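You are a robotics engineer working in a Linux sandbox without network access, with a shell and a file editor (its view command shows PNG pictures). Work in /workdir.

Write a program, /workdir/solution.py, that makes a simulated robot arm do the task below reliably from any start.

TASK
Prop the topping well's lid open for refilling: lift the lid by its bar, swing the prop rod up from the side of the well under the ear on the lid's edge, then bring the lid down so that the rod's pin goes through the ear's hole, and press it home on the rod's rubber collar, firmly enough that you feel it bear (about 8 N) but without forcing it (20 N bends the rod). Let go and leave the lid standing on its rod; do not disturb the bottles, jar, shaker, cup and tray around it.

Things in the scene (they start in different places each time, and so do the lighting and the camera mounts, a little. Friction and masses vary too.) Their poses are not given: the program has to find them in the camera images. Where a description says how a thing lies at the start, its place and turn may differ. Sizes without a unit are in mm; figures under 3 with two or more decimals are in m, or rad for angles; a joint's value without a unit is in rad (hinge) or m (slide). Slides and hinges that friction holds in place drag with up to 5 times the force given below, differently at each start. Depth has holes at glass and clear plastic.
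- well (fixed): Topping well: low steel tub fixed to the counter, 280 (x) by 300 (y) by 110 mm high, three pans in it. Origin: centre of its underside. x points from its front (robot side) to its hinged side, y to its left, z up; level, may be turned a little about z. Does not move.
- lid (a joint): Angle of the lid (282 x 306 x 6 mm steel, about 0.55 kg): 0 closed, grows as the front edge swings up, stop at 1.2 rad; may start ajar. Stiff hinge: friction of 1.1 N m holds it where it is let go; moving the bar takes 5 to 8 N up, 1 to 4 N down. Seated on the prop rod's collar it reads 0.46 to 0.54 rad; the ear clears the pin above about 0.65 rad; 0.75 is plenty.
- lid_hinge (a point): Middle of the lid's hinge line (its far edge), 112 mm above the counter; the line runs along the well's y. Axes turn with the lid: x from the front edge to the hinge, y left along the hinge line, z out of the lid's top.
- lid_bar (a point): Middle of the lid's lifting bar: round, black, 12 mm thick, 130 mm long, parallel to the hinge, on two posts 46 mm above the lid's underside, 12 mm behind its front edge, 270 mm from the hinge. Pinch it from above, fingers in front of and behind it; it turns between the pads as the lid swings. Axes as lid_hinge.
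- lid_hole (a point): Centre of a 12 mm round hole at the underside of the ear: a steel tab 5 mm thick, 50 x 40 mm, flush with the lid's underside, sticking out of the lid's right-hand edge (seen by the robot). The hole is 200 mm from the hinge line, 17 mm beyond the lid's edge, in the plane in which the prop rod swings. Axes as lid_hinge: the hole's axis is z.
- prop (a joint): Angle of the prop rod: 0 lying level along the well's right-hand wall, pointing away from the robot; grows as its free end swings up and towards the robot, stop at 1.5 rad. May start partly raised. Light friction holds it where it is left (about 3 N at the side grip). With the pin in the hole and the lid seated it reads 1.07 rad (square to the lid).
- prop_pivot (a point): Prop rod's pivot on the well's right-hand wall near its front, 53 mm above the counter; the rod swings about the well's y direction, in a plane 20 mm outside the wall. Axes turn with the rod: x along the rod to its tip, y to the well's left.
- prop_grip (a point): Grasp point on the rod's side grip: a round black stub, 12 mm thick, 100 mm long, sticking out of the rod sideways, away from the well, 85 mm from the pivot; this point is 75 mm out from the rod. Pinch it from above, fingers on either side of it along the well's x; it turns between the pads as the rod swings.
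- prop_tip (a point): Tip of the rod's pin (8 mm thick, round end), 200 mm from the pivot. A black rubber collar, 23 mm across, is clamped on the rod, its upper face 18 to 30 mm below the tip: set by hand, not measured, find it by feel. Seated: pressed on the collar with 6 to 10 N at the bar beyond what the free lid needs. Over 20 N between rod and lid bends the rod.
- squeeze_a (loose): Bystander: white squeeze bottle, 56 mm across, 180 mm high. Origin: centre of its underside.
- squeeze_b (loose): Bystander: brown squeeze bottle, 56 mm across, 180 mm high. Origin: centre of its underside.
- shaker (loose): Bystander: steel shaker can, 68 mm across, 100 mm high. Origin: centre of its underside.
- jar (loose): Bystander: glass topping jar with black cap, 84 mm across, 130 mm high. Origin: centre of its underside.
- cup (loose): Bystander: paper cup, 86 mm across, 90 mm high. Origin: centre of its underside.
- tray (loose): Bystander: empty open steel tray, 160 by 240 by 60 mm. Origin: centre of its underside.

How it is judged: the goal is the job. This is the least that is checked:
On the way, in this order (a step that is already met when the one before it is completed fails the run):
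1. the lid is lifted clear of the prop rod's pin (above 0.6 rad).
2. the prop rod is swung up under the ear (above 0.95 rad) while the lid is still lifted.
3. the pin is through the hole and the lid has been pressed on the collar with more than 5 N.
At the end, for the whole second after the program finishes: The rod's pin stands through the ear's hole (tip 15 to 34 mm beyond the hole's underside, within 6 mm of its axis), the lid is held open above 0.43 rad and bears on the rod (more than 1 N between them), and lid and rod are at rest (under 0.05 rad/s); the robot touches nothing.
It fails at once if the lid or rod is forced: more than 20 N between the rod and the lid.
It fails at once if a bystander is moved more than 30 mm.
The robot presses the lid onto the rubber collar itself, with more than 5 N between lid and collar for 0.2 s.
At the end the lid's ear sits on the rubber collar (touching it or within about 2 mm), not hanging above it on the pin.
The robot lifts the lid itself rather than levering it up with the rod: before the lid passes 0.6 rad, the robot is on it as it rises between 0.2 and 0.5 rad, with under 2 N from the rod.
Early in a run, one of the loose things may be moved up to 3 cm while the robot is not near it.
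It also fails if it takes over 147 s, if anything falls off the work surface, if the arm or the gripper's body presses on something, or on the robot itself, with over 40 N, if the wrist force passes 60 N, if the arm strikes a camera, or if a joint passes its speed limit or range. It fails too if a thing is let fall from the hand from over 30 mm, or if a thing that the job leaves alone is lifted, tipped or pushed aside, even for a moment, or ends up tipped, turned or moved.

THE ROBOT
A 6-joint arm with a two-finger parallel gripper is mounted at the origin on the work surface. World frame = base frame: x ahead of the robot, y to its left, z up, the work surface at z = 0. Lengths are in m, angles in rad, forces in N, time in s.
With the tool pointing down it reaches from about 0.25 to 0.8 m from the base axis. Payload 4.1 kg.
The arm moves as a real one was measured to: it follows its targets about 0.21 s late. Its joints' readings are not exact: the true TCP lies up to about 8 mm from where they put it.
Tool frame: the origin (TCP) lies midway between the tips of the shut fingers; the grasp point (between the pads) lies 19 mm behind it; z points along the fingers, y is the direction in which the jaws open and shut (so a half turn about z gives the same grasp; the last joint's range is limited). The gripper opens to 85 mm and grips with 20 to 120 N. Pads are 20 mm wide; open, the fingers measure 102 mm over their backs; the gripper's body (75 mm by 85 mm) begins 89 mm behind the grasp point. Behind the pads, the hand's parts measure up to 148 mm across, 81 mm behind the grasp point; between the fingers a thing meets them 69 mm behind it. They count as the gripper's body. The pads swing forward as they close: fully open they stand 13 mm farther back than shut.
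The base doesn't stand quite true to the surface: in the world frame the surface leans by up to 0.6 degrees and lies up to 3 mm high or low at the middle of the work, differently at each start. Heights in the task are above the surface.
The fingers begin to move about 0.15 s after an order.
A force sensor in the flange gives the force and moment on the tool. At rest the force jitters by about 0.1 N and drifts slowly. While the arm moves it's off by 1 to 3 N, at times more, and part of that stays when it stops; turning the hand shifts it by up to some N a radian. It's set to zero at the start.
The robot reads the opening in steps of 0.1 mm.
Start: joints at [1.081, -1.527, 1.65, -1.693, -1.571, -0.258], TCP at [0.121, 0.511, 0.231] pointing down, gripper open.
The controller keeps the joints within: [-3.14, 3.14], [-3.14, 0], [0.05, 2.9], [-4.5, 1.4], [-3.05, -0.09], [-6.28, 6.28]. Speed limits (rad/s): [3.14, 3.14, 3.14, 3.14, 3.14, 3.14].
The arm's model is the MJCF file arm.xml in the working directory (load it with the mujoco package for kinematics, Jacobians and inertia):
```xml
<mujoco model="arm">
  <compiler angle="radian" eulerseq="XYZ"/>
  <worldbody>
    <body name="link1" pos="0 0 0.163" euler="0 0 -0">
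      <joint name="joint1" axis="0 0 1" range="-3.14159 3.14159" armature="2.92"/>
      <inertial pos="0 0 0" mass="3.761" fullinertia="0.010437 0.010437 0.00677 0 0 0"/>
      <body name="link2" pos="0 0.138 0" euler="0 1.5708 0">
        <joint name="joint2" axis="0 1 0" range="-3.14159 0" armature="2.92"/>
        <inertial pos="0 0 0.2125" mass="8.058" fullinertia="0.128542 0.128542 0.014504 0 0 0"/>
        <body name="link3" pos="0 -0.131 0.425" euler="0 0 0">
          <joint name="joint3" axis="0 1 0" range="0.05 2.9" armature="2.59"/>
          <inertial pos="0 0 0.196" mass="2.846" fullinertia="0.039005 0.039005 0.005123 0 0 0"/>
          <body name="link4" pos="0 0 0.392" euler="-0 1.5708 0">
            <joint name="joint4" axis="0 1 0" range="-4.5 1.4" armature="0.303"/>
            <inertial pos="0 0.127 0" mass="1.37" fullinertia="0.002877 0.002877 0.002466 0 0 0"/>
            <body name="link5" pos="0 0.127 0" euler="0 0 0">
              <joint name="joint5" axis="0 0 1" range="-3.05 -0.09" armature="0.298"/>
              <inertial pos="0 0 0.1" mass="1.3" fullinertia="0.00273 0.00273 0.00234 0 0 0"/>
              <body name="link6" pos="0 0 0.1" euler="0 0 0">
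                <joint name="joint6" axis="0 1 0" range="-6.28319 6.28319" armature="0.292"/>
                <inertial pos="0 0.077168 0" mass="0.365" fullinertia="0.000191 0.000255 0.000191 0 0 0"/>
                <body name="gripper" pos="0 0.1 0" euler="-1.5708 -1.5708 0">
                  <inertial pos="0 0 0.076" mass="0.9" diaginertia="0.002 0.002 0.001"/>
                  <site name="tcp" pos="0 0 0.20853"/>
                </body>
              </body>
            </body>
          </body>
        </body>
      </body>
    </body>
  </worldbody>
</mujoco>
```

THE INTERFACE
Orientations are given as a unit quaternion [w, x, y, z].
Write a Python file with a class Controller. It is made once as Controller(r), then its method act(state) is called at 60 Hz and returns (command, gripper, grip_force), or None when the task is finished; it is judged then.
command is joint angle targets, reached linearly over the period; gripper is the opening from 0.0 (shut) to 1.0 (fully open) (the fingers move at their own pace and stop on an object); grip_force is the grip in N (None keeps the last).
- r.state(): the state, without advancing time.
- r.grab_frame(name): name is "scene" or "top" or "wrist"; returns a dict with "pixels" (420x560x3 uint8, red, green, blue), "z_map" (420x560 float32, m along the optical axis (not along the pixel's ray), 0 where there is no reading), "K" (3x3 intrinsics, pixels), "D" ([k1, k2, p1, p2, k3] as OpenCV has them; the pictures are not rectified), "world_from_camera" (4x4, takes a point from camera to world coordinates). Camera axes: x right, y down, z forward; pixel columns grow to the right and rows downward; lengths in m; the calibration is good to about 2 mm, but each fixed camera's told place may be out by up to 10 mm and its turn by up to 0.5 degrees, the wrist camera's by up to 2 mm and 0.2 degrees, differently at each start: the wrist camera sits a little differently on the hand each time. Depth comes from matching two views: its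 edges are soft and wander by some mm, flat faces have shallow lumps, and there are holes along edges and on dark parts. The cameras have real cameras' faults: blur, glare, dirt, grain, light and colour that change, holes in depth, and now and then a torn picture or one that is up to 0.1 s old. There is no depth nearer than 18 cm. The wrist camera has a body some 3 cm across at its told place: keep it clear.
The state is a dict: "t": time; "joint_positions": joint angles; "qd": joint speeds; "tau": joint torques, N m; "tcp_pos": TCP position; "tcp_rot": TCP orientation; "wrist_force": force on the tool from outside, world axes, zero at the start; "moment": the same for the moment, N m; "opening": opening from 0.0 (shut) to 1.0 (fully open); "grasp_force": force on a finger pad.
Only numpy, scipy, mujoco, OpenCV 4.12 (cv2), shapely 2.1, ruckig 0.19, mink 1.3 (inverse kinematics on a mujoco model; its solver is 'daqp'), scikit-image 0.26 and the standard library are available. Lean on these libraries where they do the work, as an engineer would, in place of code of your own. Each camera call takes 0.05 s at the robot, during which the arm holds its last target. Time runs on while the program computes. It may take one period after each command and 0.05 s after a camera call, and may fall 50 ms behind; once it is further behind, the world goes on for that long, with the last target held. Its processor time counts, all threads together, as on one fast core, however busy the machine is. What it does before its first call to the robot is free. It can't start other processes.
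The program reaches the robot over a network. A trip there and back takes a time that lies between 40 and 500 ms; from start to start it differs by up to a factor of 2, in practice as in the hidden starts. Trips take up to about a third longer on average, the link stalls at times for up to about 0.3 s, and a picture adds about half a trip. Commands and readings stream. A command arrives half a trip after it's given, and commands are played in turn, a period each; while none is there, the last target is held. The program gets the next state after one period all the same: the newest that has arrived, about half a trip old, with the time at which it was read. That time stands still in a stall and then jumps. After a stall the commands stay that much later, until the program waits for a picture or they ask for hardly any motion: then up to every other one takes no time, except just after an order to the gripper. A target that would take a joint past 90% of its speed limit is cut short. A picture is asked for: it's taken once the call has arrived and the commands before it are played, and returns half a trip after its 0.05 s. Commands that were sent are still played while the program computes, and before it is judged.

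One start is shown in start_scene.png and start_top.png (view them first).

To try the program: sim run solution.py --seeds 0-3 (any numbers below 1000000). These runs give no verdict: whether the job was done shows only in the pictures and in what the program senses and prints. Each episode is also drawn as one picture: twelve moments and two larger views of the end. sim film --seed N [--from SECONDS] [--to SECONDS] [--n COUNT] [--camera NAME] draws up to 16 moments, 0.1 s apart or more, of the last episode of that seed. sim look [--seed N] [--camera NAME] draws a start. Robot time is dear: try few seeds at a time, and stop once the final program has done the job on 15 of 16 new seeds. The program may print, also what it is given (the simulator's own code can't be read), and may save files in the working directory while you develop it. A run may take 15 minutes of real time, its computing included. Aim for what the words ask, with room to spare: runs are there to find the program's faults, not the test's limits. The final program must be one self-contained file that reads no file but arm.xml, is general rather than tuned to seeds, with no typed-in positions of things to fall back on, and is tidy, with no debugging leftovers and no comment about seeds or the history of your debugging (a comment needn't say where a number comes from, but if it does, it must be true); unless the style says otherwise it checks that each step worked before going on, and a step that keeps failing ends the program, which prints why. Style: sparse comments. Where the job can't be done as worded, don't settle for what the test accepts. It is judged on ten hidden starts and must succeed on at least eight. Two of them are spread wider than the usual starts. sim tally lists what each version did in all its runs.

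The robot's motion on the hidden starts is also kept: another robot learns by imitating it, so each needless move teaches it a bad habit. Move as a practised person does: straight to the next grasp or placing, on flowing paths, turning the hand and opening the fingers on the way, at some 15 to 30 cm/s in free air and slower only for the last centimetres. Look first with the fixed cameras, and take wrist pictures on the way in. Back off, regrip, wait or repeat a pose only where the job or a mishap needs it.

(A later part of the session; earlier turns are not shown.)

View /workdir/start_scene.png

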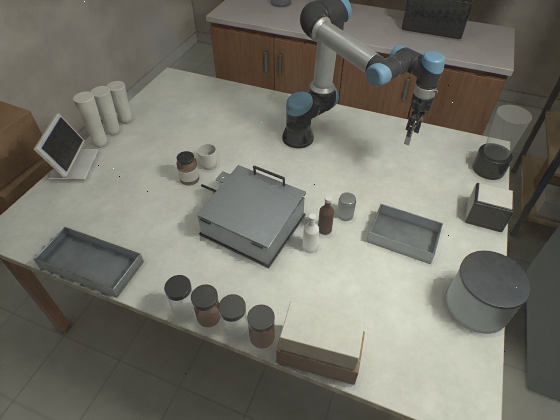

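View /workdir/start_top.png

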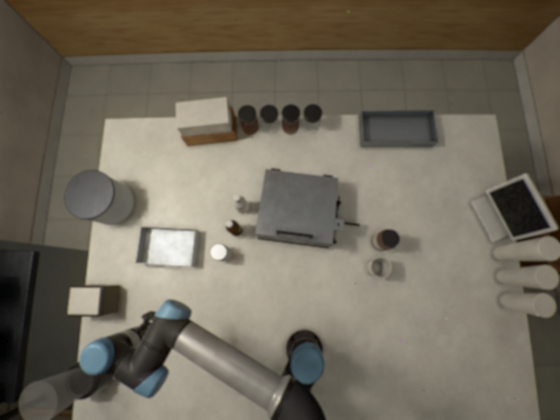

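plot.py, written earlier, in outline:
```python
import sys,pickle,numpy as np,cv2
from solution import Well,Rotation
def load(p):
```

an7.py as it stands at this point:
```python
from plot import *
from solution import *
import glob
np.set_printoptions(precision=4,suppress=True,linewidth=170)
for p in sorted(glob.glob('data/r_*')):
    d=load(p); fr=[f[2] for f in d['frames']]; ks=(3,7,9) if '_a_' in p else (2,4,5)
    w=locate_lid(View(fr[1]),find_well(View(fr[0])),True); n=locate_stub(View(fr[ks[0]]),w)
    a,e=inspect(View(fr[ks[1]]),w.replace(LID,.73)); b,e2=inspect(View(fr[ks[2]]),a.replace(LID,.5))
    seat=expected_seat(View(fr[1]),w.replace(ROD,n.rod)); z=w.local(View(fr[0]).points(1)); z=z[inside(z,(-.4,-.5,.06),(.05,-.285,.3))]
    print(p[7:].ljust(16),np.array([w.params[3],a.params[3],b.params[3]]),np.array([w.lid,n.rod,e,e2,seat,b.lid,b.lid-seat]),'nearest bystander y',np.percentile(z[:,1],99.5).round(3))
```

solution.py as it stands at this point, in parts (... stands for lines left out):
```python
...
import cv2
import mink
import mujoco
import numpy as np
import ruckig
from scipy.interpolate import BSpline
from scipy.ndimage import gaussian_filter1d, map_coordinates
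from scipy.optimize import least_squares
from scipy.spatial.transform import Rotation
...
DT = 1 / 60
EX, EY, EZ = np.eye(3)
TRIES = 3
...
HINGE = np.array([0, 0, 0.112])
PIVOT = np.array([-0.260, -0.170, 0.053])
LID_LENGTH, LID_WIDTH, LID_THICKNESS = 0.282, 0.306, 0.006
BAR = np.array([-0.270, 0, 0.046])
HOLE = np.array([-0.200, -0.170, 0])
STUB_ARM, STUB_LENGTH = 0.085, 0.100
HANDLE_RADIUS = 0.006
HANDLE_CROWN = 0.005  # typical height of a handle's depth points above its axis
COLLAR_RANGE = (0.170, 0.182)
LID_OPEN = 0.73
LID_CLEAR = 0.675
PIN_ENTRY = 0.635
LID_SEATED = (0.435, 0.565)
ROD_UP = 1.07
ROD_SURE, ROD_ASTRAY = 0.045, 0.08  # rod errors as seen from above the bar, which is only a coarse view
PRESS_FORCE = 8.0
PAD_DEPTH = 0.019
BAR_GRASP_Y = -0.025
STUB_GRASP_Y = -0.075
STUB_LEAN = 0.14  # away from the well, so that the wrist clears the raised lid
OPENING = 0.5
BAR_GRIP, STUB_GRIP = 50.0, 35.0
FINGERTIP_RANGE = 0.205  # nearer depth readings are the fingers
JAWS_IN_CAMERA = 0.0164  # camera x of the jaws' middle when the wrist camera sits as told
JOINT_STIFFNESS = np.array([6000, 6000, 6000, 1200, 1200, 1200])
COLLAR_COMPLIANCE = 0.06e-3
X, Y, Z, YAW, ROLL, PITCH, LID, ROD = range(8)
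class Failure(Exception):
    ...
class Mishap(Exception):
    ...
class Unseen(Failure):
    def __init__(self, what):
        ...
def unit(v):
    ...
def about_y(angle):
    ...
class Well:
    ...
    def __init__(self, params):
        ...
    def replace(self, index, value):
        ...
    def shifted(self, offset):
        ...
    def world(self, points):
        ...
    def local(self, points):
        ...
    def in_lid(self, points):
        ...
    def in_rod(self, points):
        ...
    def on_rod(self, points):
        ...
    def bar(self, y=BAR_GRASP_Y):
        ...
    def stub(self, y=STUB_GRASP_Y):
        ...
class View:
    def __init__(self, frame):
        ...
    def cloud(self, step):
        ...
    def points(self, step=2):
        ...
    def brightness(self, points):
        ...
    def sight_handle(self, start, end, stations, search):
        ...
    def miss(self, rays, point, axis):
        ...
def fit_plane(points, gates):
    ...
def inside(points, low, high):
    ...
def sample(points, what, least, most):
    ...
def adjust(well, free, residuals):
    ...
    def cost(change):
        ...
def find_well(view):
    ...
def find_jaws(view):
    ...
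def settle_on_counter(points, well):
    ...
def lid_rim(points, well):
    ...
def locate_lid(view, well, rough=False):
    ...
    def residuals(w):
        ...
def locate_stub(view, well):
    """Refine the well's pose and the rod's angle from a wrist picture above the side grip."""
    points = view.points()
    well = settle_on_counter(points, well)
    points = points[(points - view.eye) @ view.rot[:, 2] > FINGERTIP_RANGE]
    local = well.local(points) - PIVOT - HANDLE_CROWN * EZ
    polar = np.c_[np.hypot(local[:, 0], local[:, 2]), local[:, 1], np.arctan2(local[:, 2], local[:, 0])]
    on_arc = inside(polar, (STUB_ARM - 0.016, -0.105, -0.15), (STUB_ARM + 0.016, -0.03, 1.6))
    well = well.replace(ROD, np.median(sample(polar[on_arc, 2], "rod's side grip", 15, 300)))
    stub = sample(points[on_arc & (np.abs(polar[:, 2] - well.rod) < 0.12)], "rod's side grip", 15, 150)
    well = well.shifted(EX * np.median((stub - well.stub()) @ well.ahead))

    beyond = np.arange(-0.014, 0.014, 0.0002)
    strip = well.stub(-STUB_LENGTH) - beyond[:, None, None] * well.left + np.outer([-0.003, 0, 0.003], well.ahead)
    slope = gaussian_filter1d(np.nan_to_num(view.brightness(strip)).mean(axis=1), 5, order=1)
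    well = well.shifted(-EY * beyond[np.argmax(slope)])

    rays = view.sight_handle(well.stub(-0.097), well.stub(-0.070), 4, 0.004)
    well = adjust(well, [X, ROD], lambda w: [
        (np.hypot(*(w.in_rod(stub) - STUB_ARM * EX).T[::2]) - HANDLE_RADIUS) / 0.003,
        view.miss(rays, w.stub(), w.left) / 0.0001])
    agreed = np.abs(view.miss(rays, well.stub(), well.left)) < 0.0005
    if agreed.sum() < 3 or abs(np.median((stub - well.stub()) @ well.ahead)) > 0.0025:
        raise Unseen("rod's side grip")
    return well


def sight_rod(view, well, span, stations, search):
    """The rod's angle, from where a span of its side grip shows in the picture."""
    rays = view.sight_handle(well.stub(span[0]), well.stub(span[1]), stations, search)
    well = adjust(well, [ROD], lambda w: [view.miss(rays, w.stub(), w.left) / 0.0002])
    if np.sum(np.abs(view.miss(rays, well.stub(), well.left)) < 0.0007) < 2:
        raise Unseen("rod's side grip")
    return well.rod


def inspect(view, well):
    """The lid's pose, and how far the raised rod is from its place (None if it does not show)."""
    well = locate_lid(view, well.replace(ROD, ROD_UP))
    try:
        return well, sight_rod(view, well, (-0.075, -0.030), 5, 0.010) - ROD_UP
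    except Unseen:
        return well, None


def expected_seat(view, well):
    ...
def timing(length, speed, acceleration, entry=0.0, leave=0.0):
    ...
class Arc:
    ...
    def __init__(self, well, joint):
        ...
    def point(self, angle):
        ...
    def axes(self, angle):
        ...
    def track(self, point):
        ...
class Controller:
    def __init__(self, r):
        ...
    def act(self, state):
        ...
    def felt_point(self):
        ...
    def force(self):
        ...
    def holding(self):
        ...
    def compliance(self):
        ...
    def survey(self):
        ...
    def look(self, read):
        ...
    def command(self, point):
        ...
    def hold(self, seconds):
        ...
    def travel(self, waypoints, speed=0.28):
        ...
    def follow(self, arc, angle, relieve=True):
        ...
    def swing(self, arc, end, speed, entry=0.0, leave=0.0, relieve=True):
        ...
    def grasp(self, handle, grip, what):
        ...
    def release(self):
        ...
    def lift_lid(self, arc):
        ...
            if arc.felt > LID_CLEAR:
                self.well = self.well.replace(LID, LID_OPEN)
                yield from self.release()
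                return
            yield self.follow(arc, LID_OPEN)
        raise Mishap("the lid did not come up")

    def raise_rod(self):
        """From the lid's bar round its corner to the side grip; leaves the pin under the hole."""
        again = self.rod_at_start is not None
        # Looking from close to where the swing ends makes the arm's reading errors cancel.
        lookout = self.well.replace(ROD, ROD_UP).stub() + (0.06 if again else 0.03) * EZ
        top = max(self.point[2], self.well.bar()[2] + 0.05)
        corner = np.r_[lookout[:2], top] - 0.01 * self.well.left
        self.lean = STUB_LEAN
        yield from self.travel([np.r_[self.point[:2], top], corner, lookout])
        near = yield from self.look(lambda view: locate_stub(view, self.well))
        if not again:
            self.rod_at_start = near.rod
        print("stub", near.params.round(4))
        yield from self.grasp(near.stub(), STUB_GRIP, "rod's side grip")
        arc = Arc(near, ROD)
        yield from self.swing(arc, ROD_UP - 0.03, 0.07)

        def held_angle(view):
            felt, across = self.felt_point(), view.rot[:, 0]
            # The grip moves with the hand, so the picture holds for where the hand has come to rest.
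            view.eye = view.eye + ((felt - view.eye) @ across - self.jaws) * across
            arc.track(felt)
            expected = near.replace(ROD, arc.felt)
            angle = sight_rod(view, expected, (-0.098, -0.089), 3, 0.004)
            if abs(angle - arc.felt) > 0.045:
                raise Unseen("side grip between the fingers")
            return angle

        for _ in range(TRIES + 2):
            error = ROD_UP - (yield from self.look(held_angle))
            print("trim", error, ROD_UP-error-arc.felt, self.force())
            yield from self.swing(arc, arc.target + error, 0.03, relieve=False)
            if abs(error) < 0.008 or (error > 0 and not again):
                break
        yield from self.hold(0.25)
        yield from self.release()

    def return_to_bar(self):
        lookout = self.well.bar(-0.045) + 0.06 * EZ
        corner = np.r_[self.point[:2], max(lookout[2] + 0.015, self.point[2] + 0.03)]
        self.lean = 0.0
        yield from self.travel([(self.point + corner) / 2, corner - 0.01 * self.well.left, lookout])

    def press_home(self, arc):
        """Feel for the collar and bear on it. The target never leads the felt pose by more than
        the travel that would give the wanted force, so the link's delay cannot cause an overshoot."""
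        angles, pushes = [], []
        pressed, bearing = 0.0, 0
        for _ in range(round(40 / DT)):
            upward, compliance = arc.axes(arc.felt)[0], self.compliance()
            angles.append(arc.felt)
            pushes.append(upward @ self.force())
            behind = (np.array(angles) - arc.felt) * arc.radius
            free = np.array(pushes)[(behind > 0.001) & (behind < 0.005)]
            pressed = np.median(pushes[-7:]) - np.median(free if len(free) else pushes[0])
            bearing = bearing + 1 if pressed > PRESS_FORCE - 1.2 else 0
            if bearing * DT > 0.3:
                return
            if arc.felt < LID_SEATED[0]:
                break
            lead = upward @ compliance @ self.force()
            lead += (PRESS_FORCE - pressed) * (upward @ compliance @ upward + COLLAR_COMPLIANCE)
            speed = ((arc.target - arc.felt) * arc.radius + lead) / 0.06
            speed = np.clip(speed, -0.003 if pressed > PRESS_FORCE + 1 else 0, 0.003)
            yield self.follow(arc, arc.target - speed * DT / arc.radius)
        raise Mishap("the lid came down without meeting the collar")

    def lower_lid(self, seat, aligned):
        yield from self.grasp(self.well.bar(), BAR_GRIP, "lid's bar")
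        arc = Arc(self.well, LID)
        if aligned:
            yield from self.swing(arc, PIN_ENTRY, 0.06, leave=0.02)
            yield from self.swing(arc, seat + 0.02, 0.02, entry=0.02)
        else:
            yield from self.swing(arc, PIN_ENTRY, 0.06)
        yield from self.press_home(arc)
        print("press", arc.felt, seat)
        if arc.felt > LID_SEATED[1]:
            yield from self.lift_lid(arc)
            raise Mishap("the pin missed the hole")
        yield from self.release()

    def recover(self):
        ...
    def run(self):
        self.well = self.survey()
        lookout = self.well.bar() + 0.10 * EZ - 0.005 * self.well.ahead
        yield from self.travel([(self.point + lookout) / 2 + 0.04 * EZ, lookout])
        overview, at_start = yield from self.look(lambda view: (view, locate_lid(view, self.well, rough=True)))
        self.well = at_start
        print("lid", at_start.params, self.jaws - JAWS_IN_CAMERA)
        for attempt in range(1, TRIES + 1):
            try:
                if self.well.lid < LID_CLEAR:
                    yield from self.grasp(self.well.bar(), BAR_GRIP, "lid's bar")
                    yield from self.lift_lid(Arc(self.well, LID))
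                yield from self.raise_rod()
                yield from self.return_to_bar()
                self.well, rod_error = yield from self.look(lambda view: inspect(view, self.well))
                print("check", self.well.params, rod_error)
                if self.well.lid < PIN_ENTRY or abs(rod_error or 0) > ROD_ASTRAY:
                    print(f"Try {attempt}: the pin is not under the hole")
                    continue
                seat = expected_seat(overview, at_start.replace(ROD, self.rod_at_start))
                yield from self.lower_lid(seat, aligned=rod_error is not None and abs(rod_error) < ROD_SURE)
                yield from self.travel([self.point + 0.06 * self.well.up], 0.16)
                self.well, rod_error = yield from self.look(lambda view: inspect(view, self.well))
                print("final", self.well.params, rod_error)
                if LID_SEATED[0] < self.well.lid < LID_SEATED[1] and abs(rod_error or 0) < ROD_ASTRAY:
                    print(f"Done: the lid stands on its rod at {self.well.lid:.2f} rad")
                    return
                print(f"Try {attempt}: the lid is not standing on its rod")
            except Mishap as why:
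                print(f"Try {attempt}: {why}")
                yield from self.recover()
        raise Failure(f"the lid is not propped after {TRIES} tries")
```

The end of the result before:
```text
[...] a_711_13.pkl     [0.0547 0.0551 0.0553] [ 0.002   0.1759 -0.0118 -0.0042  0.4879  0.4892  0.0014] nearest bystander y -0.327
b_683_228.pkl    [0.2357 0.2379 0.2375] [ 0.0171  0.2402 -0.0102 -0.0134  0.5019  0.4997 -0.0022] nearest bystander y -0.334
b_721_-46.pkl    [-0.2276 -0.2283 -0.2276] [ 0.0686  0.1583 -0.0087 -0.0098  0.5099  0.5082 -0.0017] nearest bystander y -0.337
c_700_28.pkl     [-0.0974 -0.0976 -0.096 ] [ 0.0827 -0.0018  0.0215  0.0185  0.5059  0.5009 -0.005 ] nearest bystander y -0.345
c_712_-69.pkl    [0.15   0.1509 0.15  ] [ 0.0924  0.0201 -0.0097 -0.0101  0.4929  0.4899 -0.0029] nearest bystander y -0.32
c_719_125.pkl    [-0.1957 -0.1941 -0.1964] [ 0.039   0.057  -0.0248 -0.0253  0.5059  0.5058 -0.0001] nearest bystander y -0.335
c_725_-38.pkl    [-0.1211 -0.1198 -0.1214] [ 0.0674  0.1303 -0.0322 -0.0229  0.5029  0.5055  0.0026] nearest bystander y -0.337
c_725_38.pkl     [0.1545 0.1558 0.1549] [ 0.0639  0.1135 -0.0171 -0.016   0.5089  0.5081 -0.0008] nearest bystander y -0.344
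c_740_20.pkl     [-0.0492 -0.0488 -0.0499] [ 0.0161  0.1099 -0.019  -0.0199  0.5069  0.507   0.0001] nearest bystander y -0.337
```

```bash
cd /workdir; cat > an8.py <<'E'
from plot import *
from solution import *
import glob
np.set_printoptions(precision=2,suppress=True,linewidth=170)
ims=[]
for p in sorted(glob.glob('data/r_[bc]*')):
    d=load(p); fr=[f[2] for f in d['frames']]
    w=locate_lid(View(fr[1]),find_well(View(fr[0])),True); v=View(fr[2]); n=locate_stub(v,w); P=v.points(); L=n.local(P)-n.local(n.stub()); L=L[inside(L,(-.012,-.03,-.005),(.012,.045,.012))]
    print(p,len(L),np.median(L,0)*1e3,v.miss(v.sight_handle(n.stub(-.097),n.stub(-.07),4,.004),n.stub(),n.left)*1e3)
    ims.append(np.vstack([(255*(fr[k]['pixels'][110:330,190:410,::-1]/255)**.7).astype(np.uint8) for k in (2,3)]))
cv2.imwrite('a.png',np.hstack(ims))
E
python an8.py
```

View /workdir/a.png

```text
data/r_b_683_228.pkl 161 [ 0.16 -2.2   5.17] [ 0.05 -0.05 -0.05  0.  ]
data/r_b_721_-46.pkl 190 [ 0.35 -3.77  5.29] [ 0.05  0.    0.05 -0.  ]
data/r_c_700_28.pkl 202 [-0.43  3.59  5.2 ] [-0.   -0.05  0.05 -0.05]
data/r_c_712_-69.pkl 243 [-0.35  3.13  5.09] [ 0.05  0.   -0.   -0.  ]
data/r_c_719_125.pkl 222 [-0.46  2.11  5.14] [-0. -0. -0. -0.]
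data/r_c_725_-38.pkl 232 [0.21 2.09 5.17] [-0.05  0.   -0.    0.  ]
data/r_c_725_38.pkl 231 [-0.55  1.49  5.17] [ 0.1 -0.  -0.   0. ]
data/r_c_740_20.pkl 230 [-0.29  1.12  5.16] [-0.  -0.1 -0.  -0. ]
```

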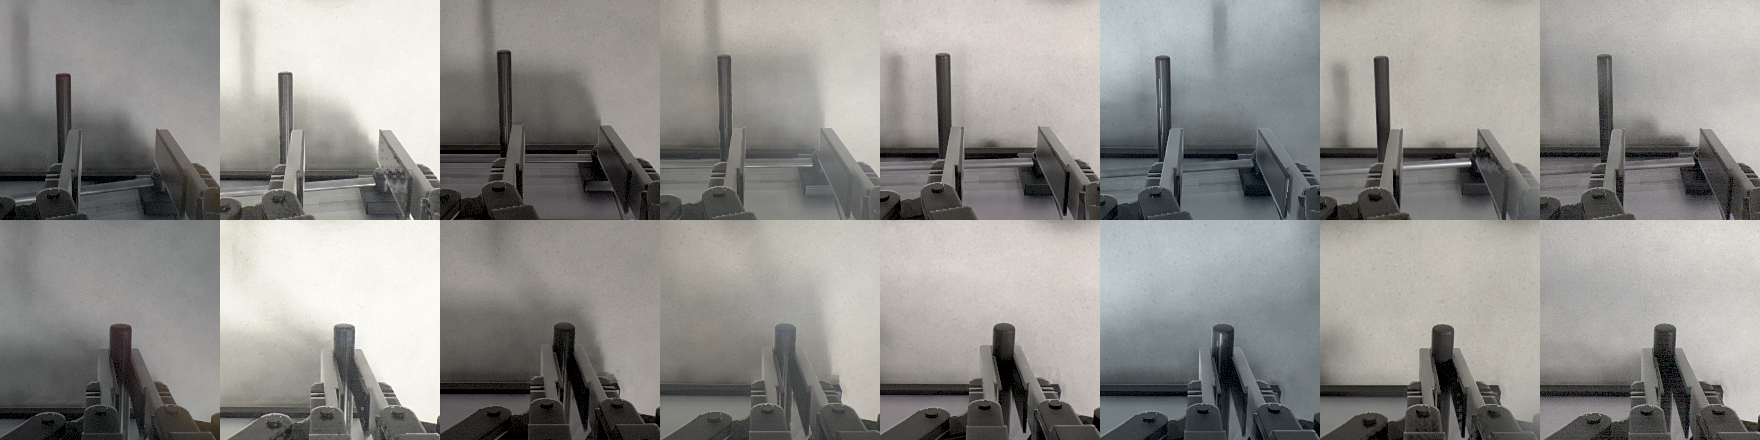

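```bash
cd /workdir; python - <<'E'
import re
s=open('solution.py').read()
def rep(a,b):
    global s
    assert a in s,a
    s=s.replace(a,b)
a=s.index("    rays = view.sight_handle(well.stub(-0.097)"); b=s.index("def sight_rod")
s=s[:a]+'''    rays = view.sight_handle(well.stub(-0.097), well.stub(-0.070), 4, 0.003)
    rays = rays[np.abs(view.miss(rays, well.stub(), well.left)) < 0.002]
    return adjust(well, [X, ROD], lambda w: [
        (stub - w.stub()) @ w.ahead / 0.02,
        ((stub - w.stub()) @ w.up - HANDLE_CROWN) / 0.002,
        view.miss(rays, w.stub(), w.left) / 0.0002])


'''+s[b:]
rep('''"""The rod's angle, from where a span of its side grip shows in the picture."""''','''"""The rod's angle, from where a span of its side grip shows in the picture (None if it does not)."""''')
rep('''    if np.sum(np.abs(view.miss(rays, well.stub(), well.left)) < 0.0007) < 2:
        raise Unseen("rod's side grip")
    return well.rod
''','''    agreed = np.abs(view.miss(rays, well.stub(), well.left)) < 0.0007
    return well.rod if agreed.sum() >= 2 else None
''')
rep('''    try:
        return well, sight_rod(view, well, (-0.075, -0.030), 5, 0.010) - ROD_UP
    except Unseen:
        return well, None
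''','''    rod = sight_rod(view, well, (-0.075, -0.030), 5, 0.010)
    return well, None if rod is None else abs(rod - ROD_UP)
''')
a=s.index("    def raise_rod"); b=s.index("    def return_to_bar")
s=s[:a]+'''    def held_rod_angle(self, view, arc):
        felt, across = self.felt_point(), view.rot[:, 0]
        # The grip moves with the hand, so the picture holds for where the hand has come to rest.
        view.eye = view.eye + ((felt - view.eye) @ across - self.jaws) * across
        arc.track(felt)
        seen = sight_rod(view, arc.well.replace(ROD, arc.felt), (-0.098, -0.089), 3, 0.003)
        return arc.felt if seen is None else seen

    def raise_rod(self):
        """From the lid's bar round its corner to the side grip; leaves the pin under the hole."""
        again = self.rod_at_start is not None
        # Looking from close to where the swing ends makes the arm's reading errors cancel.
        lookout = self.well.replace(ROD, ROD_UP).stub() + (0.06 if again else 0.03) * EZ
        top = max(self.point[2], self.well.bar()[2] + 0.05)
        corner = np.r_[lookout[:2], top] - 0.01 * self.well.left
        self.lean = STUB_LEAN
        yield from self.travel([np.r_[self.point[:2], top], corner, lookout])
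        near = yield from self.look(lambda view: locate_stub(view, self.well))
        if not again:
            self.rod_at_start = near.rod
        yield from self.grasp(near.stub(), STUB_GRIP, "rod's side grip")
        arc = Arc(near, ROD)
        yield from self.swing(arc, ROD_UP - 0.03, 0.07)
        for _ in range(2 * TRIES):
            short = ROD_UP - (yield from self.look(lambda view: self.held_rod_angle(view, arc)))
            yield from self.swing(arc, arc.target + short, 0.03, relieve=False)
            # While the rod keeps rising it follows the hand exactly; a reversal needs another look.
            if abs(short) < 0.008 or (0 < short < 0.12 and near.rod < ROD_UP - 0.15):
                yield from self.hold(0.2)
                yield from self.release()
                return
        raise Mishap("the rod does not follow the hand")

'''+s[b:]
a=s.index("    def press_home"); b=s.index("    def lower_lid")
s=s[:a]+'''    def press_home(self, arc):
        """Feel for the collar, bear on it, and return the force beyond the free lid's.

        The target leads the felt pose only by the travel that would give the wanted force,
        which keeps the link's delay from causing an overshoot.
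        """
        angles, pushes = [], []
        trim, borne = 0.0, 0.0
        for _ in range(round(40 / DT)):
            upward, compliance = arc.axes(arc.felt)[0], self.compliance()
            angles.append(arc.felt)
            pushes.append(upward @ self.force())
            behind = (np.array(angles) - arc.felt) * arc.radius
            free = np.array(pushes)[(behind > 0.001) & (behind < 0.005)]
            pressed = np.median(pushes[-7:]) - np.median(free if len(free) else pushes[0])
            borne = borne + DT if pressed > PRESS_FORCE - 1.2 else 0.0
            if borne > 0.3:
                return pressed
            if arc.felt < LID_SEATED[0]:
                break
            trim = trim + (PRESS_FORCE - pressed) * DT / 3 if pressed > 3 else 0.0
            lead = upward @ compliance @ self.force()
            lead += (PRESS_FORCE + trim - pressed) * (upward @ compliance @ upward + COLLAR_COMPLIANCE)
            speed = ((arc.target - arc.felt) * arc.radius + lead) / 0.06
            speed = np.clip(speed, -0.003 if pressed > PRESS_FORCE + 1 else 0, 0.003)
            yield self.follow(arc, arc.target - speed * DT / arc.radius)
        raise Mishap("the lid came down without meeting the collar")

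'''+s[b:]
rep('''        yield from self.press_home(arc)
        print("press", arc.felt, seat)
''','''        pressed = yield from self.press_home(arc)
''')
rep('''            raise Mishap("the pin missed the hole")
        yield from self.release()
''','''            raise Mishap("the pin missed the hole")
        yield from self.release()
        return pressed
''')
rep("                yield from self.lower_lid(seat, aligned=rod_error is not None and abs(rod_error) < ROD_SURE)","                aligned = rod_error is not None and rod_error < ROD_SURE\n                pressed = yield from self.lower_lid(seat, aligned)")
s=s.replace("abs(rod_error or 0)","(rod_error or 0)")
s=re.sub(r' *print\("(lid|check|final)",.*\n','',s)
rep('''at {self.well.lid:.2f} rad")''','''at {self.well.lid:.2f} rad, pressed with {pressed:.1f} N")''')
open('solution.py','w').write(s)
E
grep -n print solution.py; awk 'length>120' solution.py; sed -i 's/print(p\[7:\].ljust(16),/print(p[7:].ljust(16),n.params[0]-w.params[0],/' an7.py; python an7.py
cat > inj.py <<'E'

_rr=_C.held_rod_angle; _gr=_C.grasp; _n={'h':0,'g':0}
def _h(s,v,arc):
    a=_rr(s,v,arc); _n['h']+=1; print('held',round(a,4),round(arc.felt,4))
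    return a+(BIAS if _n['h']==1 else 0)
def _g(s,h,grip,what):
    _n['g']+=1
    return _gr(s,h+(0.04*EZ if _n['g']==MISS else 0),grip,what)
_C.held_rod_angle=_h; _C.grasp=_g
_in=inspect
def inspect(v,w):
    w,e=_in(v,w); print('inspect',w.lid,e); return w,(None if BLIND and _n['h']==1 else e)
E
(cat solution.py; echo "TAG='i';BIAS=0.06;MISS=0;BLIND=1"; cat dev_tail.py inj.py) > inj1.py
(cat solution.py; echo "TAG='j';BIAS=-0.075;MISS=1;BLIND=0"; cat dev_tail.py inj.py) > inj2.py
sim run inj1.py --seeds 10; sim run inj2.py --seeds 11; python plot.py data/r_[ij]*
```

View /workdir/a.png

```text
402:            print(f"Stopped: {why}")
627:                    print(f"Try {attempt}: the pin is not under the hole")
635:                    print(f"Done: the lid stands on its rod at {self.well.lid:.2f} rad, pressed with {pressed:.1f} N")
637:                print(f"Try {attempt}: the lid is not standing on its rod")
639:                print(f"Try {attempt}: {why}")
a_710_-84.pkl    -0.0033210154118232804 [-0.1967 -0.192  -0.1949] [ 0.01    0.0241  0.005   0.0112  0.4859  0.4777 -0.0082] nearest bystander y -0.328
a_711_13.pkl     -0.004886864247248268 [0.0547 0.0551 0.0553] [0.002  0.1769 0.0118 0.0042 0.4879 0.4892 0.0014] nearest bystander y -0.327
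b_683_228.pkl    -0.0031329767883020443 [0.2357 0.2379 0.2375] [ 0.0171  0.2423  0.0102  0.0134  0.5019  0.4997 -0.0022] nearest bystander y -0.334
b_721_-46.pkl    -0.006060666654694846 [-0.2276 -0.2283 -0.2276] [ 0.0686  0.161   0.0087  0.0098  0.5089  0.5082 -0.0007] nearest bystander y -0.337
c_700_28.pkl     -0.004894931858511198 [-0.0974 -0.0976 -0.096 ] [ 0.0827  0.0003  0.0215  0.0185  0.5049  0.5009 -0.004 ] nearest bystander y -0.345
c_712_-69.pkl    -0.0035940476758290485 [0.15   0.1509 0.15  ] [ 0.0924  0.0225  0.0097  0.0101  0.4919  0.4899 -0.0019] nearest bystander y -0.32
c_719_125.pkl    -0.004866164322028577 [-0.1957 -0.1941 -0.1964] [ 0.039   0.059   0.0248  0.0253  0.5059  0.5058 -0.0001] nearest bystander y -0.335
c_725_-38.pkl    -0.005135131758294276 [-0.1211 -0.1198 -0.1214] [0.0674 0.1331 0.0322 0.0229 0.5019 0.5055 0.0036] nearest bystander y -0.337
c_725_38.pkl     -0.002570738013607743 [0.1545 0.1558 0.1549] [0.0639 0.1153 0.0171 0.016  0.5079 0.5081 0.0002] nearest bystander y -0.344
c_740_20.pkl     -0.004500734645456639 [-0.0492 -0.0488 -0.0499] [0.0161 0.112  0.019  0.0199 0.5059 0.507  0.0011] nearest bystander y -0.337
seed 10: ran (31.01 s, 0.15 s of it while the program computed)
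  peaks (forces smoothed over 0.04 s; joint_speed as a share of its limit): {'wrist_N': 13.49, 'joint_speed': 0.26}
  printed:
    held 1.0401 1.0321
    held 1.0173 1.0085
    inspect 0.7303622420492429 0.03700147605938198
    inspect 0.48367120046138545 0.02576284958369901
    Done: the lid stands on its rod at 0.48 rad, pressed with 7.5 N
    data/r_i_725_-105.pkl
seed 10 drawn, picture: /workdir/pics/film_21_10.png
1 run
seed 11: ran (53.37 s, 0.25 s of it while the program computed)
  peaks (forces smoothed over 0.04 s; joint_speed as a share of its limit): {'wrist_N': 14.06, 'joint_speed': 0.26}
  printed:
    Try 1: the fingers did not close on the lid's bar
    held 1.038 1.0342
    inspect 0.7212556805675041 0.08361310086648621
    Try 2: the pin is not under the hole
    held 1.0504 1.0449
    held 1.0615 1.0585
    held 1.0695 1.0667
    inspect 0.7218002897980649 0.016203205079639238
    inspect 0.493994930161863 0.012329606525903758
    Done: the lid stands on its rod at 0.49 rad, pressed with 8.2 N
    data/r_j_689_-73.pkl
seed 11 drawn, picture: /workdir/pics/film_22_11.png
1 run
```

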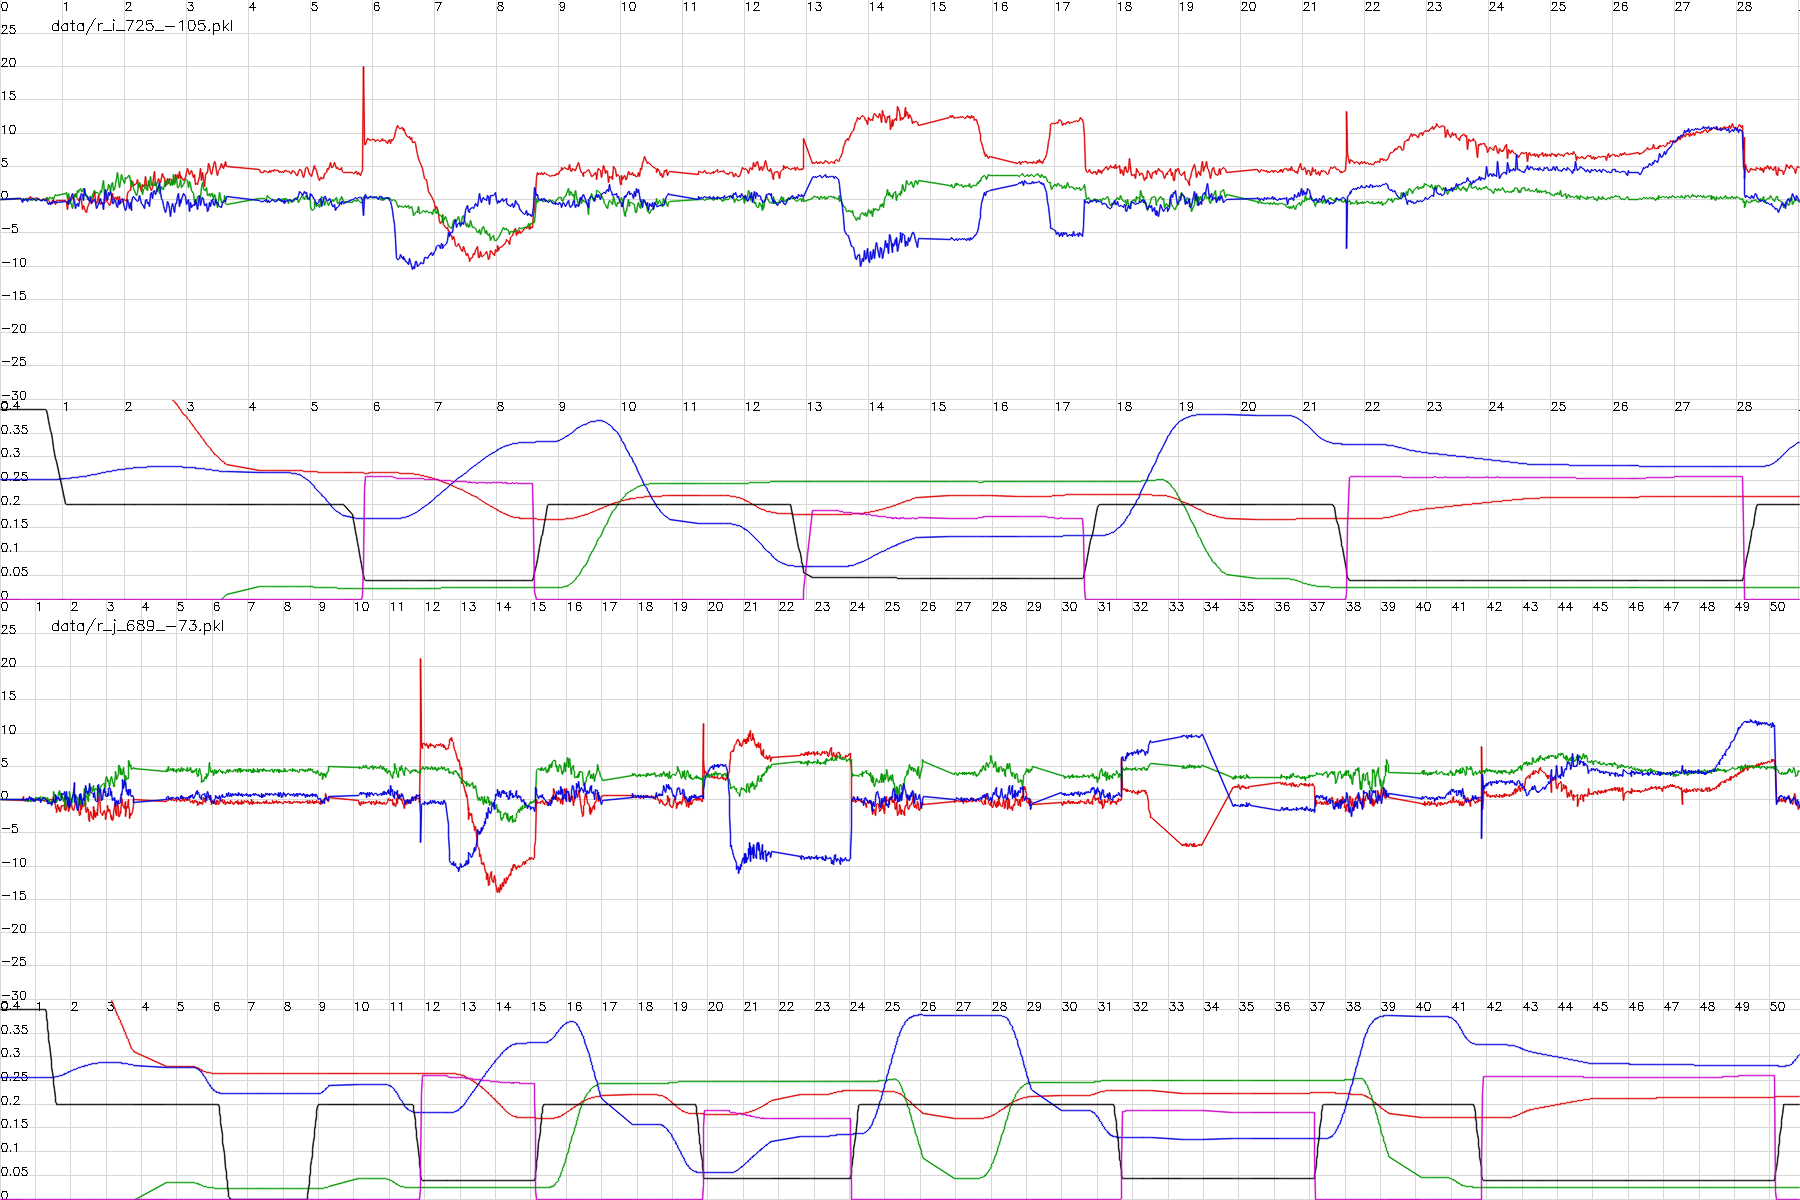

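```bash
cd /workdir; python - <<'E'
s=open('solution.py').read()
a='''        for _ in range(2 * TRIES):
            short'''
assert a in s
s=s.replace(a,'''        rising = near.rod < ROD_UP - 0.15
        for _ in range(2 * TRIES):
            short''')
a="            if abs(short) < 0.008 or (0 < short < 0.12 and near.rod < ROD_UP - 0.15):"
assert a in s
s=s.replace(a,"            rising = rising and short > 0\n            if abs(short) < 0.008 or (rising and short < 0.12):")
open('solution.py','w').write(s)
E
(cat solution.py; echo "TAG='k';BIAS=-0.06;MISS=0;BLIND=1"; cat dev_tail.py inj.py) > inj1.py
sim run inj1.py --seeds 12; python plot.py data/r_k*; sed -n '1,60p;215,400p' solution.py
```

View /workdir/a.png

```text
seed 12: ran (51.01 s, 0.25 s of it while the program computed)
  peaks (forces smoothed over 0.04 s; joint_speed as a share of its limit): {'wrist_N': 18.1, 'joint_speed': 0.3}
  printed:
    held 1.0343 1.0315
    inspect 0.7255408967951942 0.04651269924830115
    Try 1: the pin missed the hole
    held 1.0555 1.0467
    held 1.0567 1.0529
    held 1.0686 1.0651
    inspect 0.7219173076928406 0.008156673463654895
    inspect 0.5171968387236962 0.008135701751030622
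    Done: the lid stands on its rod at 0.52 rad, pressed with 8.1 N
    data/r_k_709_48.pkl
seed 12 drawn, picture: /workdir/pics/film_23_12.png
1 run
"""Prop the topping well's lid open: lift the lid, swing the rod up, press the lid onto the rod's collar."""
import cv2
import mink
import mujoco
import numpy as np
import ruckig
from scipy.interpolate import BSpline
from scipy.ndimage import gaussian_filter1d, map_coordinates
from scipy.optimize import least_squares
from scipy.spatial.transform import Rotation

cv2.setNumThreads(1)

DT = 1 / 60
EX, EY, EZ = np.eye(3)
TRIES = 3

# Well frame: origin on the counter under the middle of the hinge, x away from the robot.
HINGE = np.array([0, 0, 0.112])
PIVOT = np.array([-0.260, -0.170, 0.053])
LID_LENGTH, LID_WIDTH, LID_THICKNESS = 0.282, 0.306, 0.006
BAR = np.array([-0.270, 0, 0.046])
HOLE = np.array([-0.200, -0.170, 0])
STUB_ARM, STUB_LENGTH = 0.085, 0.100
HANDLE_RADIUS = 0.006
HANDLE_CROWN = 0.005  # typical height of a handle's depth points above its axis
COLLAR_RANGE = (0.170, 0.182)

LID_OPEN = 0.73
LID_CLEAR = 0.675
PIN_ENTRY = 0.635
LID_SEATED = (0.435, 0.565)
ROD_UP = 1.07
ROD_SURE, ROD_ASTRAY = 0.045, 0.08  # rod errors as seen from above the bar, which is only a coarse view
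PRESS_FORCE = 8.0

PAD_DEPTH = 0.019
BAR_GRASP_Y = -0.025
STUB_GRASP_Y = -0.075
STUB_LEAN = 0.14  # away from the well, so that the wrist clears the raised lid
OPENING = 0.5
BAR_GRIP, STUB_GRIP = 50.0, 35.0
FINGERTIP_RANGE = 0.205  # nearer depth readings are the fingers
JAWS_IN_CAMERA = 0.0164  # camera x of the jaws' middle when the wrist camera sits as told
JOINT_STIFFNESS = np.array([6000, 6000, 6000, 1200, 1200, 1200])
COLLAR_COMPLIANCE = 0.06e-3

X, Y, Z, YAW, ROLL, PITCH, LID, ROD = range(8)


class Failure(Exception):
    """The job cannot go on."""


class Mishap(Exception):
    """A step went wrong but can be tried again."""


class Unseen(Failure):
    def __init__(self, what):
        ahead = np.array([np.cos(yaw), np.sin(yaw)])
        lid = max(np.arctan(-plane[:2] @ ahead), 0)
        span = LID_LENGTH * np.cos(lid)
        error = abs(length - span) + abs(width - LID_WIDTH)
        if error < best:
            best, found = error, Well([*(centre + ahead * span / 2), 0, yaw, 0, 0, lid, 0])
    if found is None:
        raise Unseen("well")
    return found


def find_jaws(view):
    """Camera x of the middle between the open fingertips; it shows how the wrist camera really sits."""
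    in_camera = (view.points(1) - view.eye) @ view.rot - JAWS_IN_CAMERA * EX
    tips = in_camera[inside(in_camera, (-0.04, 0, 0.17), (0.04, 0.04, FINGERTIP_RANGE)), 0]
    sides = tips[tips < 0], tips[tips > 0]
    if min(map(len, sides)) < 20:
        return JAWS_IN_CAMERA
    return JAWS_IN_CAMERA + np.clip(np.mean([np.median(side) for side in sides]), -0.003, 0.003)


def settle_on_counter(points, well):
    local = well.local(points)
    clear = (local[:, 0] < -0.31) | (local[:, 0] > 0.03) | (local[:, 1] < -0.2)
    low = sample(points[clear & (np.abs(local[:, 2]) < 0.025)], "counter", 1000, 2000)
    plane, _ = fit_plane(low, (0.008, 0.004, 0.002, 0.002))
    return well.replace([Z, ROLL, PITCH], [plane @ [*well.origin[:2], 1], plane[1], -plane[0]])


def lid_rim(points, well):
    """Points along the lid's right-hand edge, leaving out the ear."""
    in_lid = well.in_lid(points) - LID_THICKNESS * EZ
    near = inside(in_lid, (-0.275, -0.19, -0.003), (-0.01, -0.11, 0.003)) & (np.abs(in_lid[:, 0] - HOLE[0]) > 0.035)
    points, in_lid = points[near], in_lid[near]
    strips = np.floor(in_lid[:, 0] / 0.015)
    rim = []
    for strip in np.unique(strips):
        members = np.flatnonzero(strips == strip)
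        if len(members) > 20:
            rim.append(points[members[np.argsort(in_lid[members, 1])[2]]])
    return np.reshape(rim, (-1, 3))


def locate_lid(view, well, rough=False):
    """Refine the well's pose and the lid's angle from a wrist picture above the bar."""
    def residuals(w):
        return [(w.in_lid(rim)[:, 1] + LID_WIDTH / 2) / 0.001,
                (bar - w.bar()) @ w.ahead / 0.02,
                ((bar - w.bar()) @ w.up - HANDLE_CROWN) / 0.002]

    points = view.points()
    well = settle_on_counter(points, well)
    points = points[(points - view.eye) @ view.rot[:, 2] > FINGERTIP_RANGE]
    for gate in (0.025, 0.004):
        in_lid = well.in_lid(points) - LID_THICKNESS * EZ
        top = sample(points[inside(in_lid, (-0.25, -0.14, -gate), (-0.03, 0.12, gate))], "lid", 500, 300)
        well = adjust(well, [LID], lambda w: [(w.in_lid(top)[:, 2] - LID_THICKNESS) / 0.002])
        reach = np.array([gate + 0.008, 0.055, 0.012 + gate / 2])
        bar = sample(points[inside(well.in_lid(points), BAR - reach, BAR + reach)], "lid's bar", 15, 500)
        rim = lid_rim(points, well)
        well = adjust(well, [X, Y, YAW, LID] if rough else [X, Y, LID], residuals)
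    if abs(np.median(well.in_lid(top)[:, 2]) - LID_THICKNESS) > 0.004:
        raise Unseen("lid")
    # The bar's outline is sharper than its depth, but can fade against the steel.
    rays = view.sight_handle(well.bar(-0.052), well.bar(0.035), 9, 0.003)
    if len(rays) >= 5:
        misses = view.miss(rays, well.bar(), well.left)
        rays = rays[np.abs(misses - np.median(misses)) < 0.001]
        well = adjust(well, [X, Y, YAW, LID], lambda w: [*residuals(w), view.miss(rays, w.bar(), w.left) / 0.00025])
    return well


def locate_stub(view, well):
    """Refine the well's pose and the rod's angle from a wrist picture above the side grip."""
    points = view.points()
    well = settle_on_counter(points, well)
    points = points[(points - view.eye) @ view.rot[:, 2] > FINGERTIP_RANGE]
    local = well.local(points) - PIVOT - HANDLE_CROWN * EZ
    polar = np.c_[np.hypot(local[:, 0], local[:, 2]), local[:, 1], np.arctan2(local[:, 2], local[:, 0])]
    on_arc = inside(polar, (STUB_ARM - 0.016, -0.105, -0.15), (STUB_ARM + 0.016, -0.03, 1.6))
    well = well.replace(ROD, np.median(sample(polar[on_arc, 2], "rod's side grip", 15, 300)))
    stub = sample(points[on_arc & (np.abs(polar[:, 2] - well.rod) < 0.12)], "rod's side grip", 15, 150)
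    well = well.shifted(EX * np.median((stub - well.stub()) @ well.ahead))

    beyond = np.arange(-0.014, 0.014, 0.0002)
    strip = well.stub(-STUB_LENGTH) - beyond[:, None, None] * well.left + np.outer([-0.003, 0, 0.003], well.ahead)
    slope = gaussian_filter1d(np.nan_to_num(view.brightness(strip)).mean(axis=1), 5, order=1)
    well = well.shifted(-EY * beyond[np.argmax(slope)])

    rays = view.sight_handle(well.stub(-0.097), well.stub(-0.070), 4, 0.003)
    rays = rays[np.abs(view.miss(rays, well.stub(), well.left)) < 0.002]
    return adjust(well, [X, ROD], lambda w: [
        (stub - w.stub()) @ w.ahead / 0.02,
        ((stub - w.stub()) @ w.up - HANDLE_CROWN) / 0.002,
        view.miss(rays, w.stub(), w.left) / 0.0002])


def sight_rod(view, well, span, stations, search):
    """The rod's angle, from where a span of its side grip shows in the picture (None if it does not)."""
    rays = view.sight_handle(well.stub(span[0]), well.stub(span[1]), stations, search)
    well = adjust(well, [ROD], lambda w: [view.miss(rays, w.stub(), w.left) / 0.0002])
    agreed = np.abs(view.miss(rays, well.stub(), well.left)) < 0.0007
    return well.rod if agreed.sum() >= 2 else None


def inspect(view, well):
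    """The lid's pose, and how far the raised rod is from its place (None if it does not show)."""
    well = locate_lid(view, well.replace(ROD, ROD_UP))
    rod = sight_rod(view, well, (-0.075, -0.030), 5, 0.010)
    return well, None if rod is None else abs(rod - ROD_UP)


def expected_seat(view, well):
    """Lid angle at which the ear should meet the collar; the highest possible if the collar is unclear."""
    along = np.arange(COLLAR_RANGE[0] - 0.006, COLLAR_RANGE[1] + 0.006, 0.0002)
    skin = np.array([[0, -0.0065, 0.0095], [0, -0.0075, 0.0087], [0, -0.0085, 0.0078]])
    profile = view.brightness(well.on_rod(along[:, None, None] * EX + skin)).mean(axis=1)
    face = COLLAR_RANGE[1]
    if np.isfinite(profile).all():
        edge = 20 + np.argmax(gaussian_filter1d(profile, 5, order=1)[20:-20])
        if profile[edge + 10:].min() > 1.25 * profile[edge - 20:edge - 8].max():
            face = along[edge]
    angles = np.linspace(0.4, 0.6, 21)
    return np.interp(face, [np.linalg.norm(HINGE + about_y(a) @ HOLE - PIVOT) for a in angles], angles)


def timing(length, speed, acceleration, entry=0.0, leave=0.0):
    """Distance covered after each period of a jerk-limited move."""
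    spec = ruckig.InputParameter(1)
    spec.target_position = [max(length, 1e-6)]
    spec.current_velocity, spec.target_velocity = [entry], [leave]
    spec.max_velocity, spec.max_acceleration, spec.max_jerk = [speed], [acceleration], [7 * acceleration]
    move = ruckig.Trajectory(1)
    ruckig.Ruckig(1).calculate(spec, move)
    return [move.at_time(t)[0][0] for t in np.linspace(0, move.duration, int(move.duration / DT) + 2)[1:]]


class Arc:
    """Path of the grasp point while it holds a handle that swings about the well's y."""

    def __init__(self, well, joint):
        self.well, self.joint = well, joint
        if joint == LID:
            self.centre, self.arm, self.sense = HINGE + BAR_GRASP_Y * EY, BAR, 1
        else:
            self.centre, self.arm, self.sense = PIVOT + STUB_GRASP_Y * EY, STUB_ARM * EX, -1
        self.radius = np.linalg.norm(self.arm)
        self.start = self.target = self.felt = well.params[joint]
        self.give = np.zeros(2)

    def point(self, angle):
        # A rising handle rolls along the pads towards the fingertips.
        rolled = HANDLE_RADIUS * max(angle - self.start, 0)
        return self.well.world(self.centre + about_y(self.sense * angle) @ self.arm + rolled * EZ)

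    def axes(self, angle):
        """Rows: the way the angle grows, outward from the hinge, along the hinge."""
        outward = about_y(self.sense * angle) @ self.arm / self.radius
        return np.array([self.sense * np.cross(EY, outward), outward, EY]) @ self.well.rot.T

    def track(self, point):
        for _ in range(2):
            self.felt += self.axes(self.felt)[0] @ (point - self.point(self.felt)) / self.radius


class Controller:
    def __init__(self, r):
        self.arm = mink.Configuration(mujoco.MjModel.from_xml_path("arm.xml"))
        self.task = mink.FrameTask("tcp", "site", position_cost=1.0, orientation_cost=1.0)
        self.r = r
        self.state = r.state()
        self.arm.update(self.state["joint_positions"])
        self.hand = Rotation.from_quat(self.state["tcp_rot"], scalar_first=True)
        self.point = self.felt_point()
        self.opening, self.grip = OPENING, BAR_GRIP
        self.lean = 0.0
        self.tare = np.zeros(3)
        self.jaws = None
        self.well = None
        self.rod_at_start = None
        self.steps = self.run()

    def act(self, state):
        self.state = state
        try:
            return next(self.steps, None)
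```

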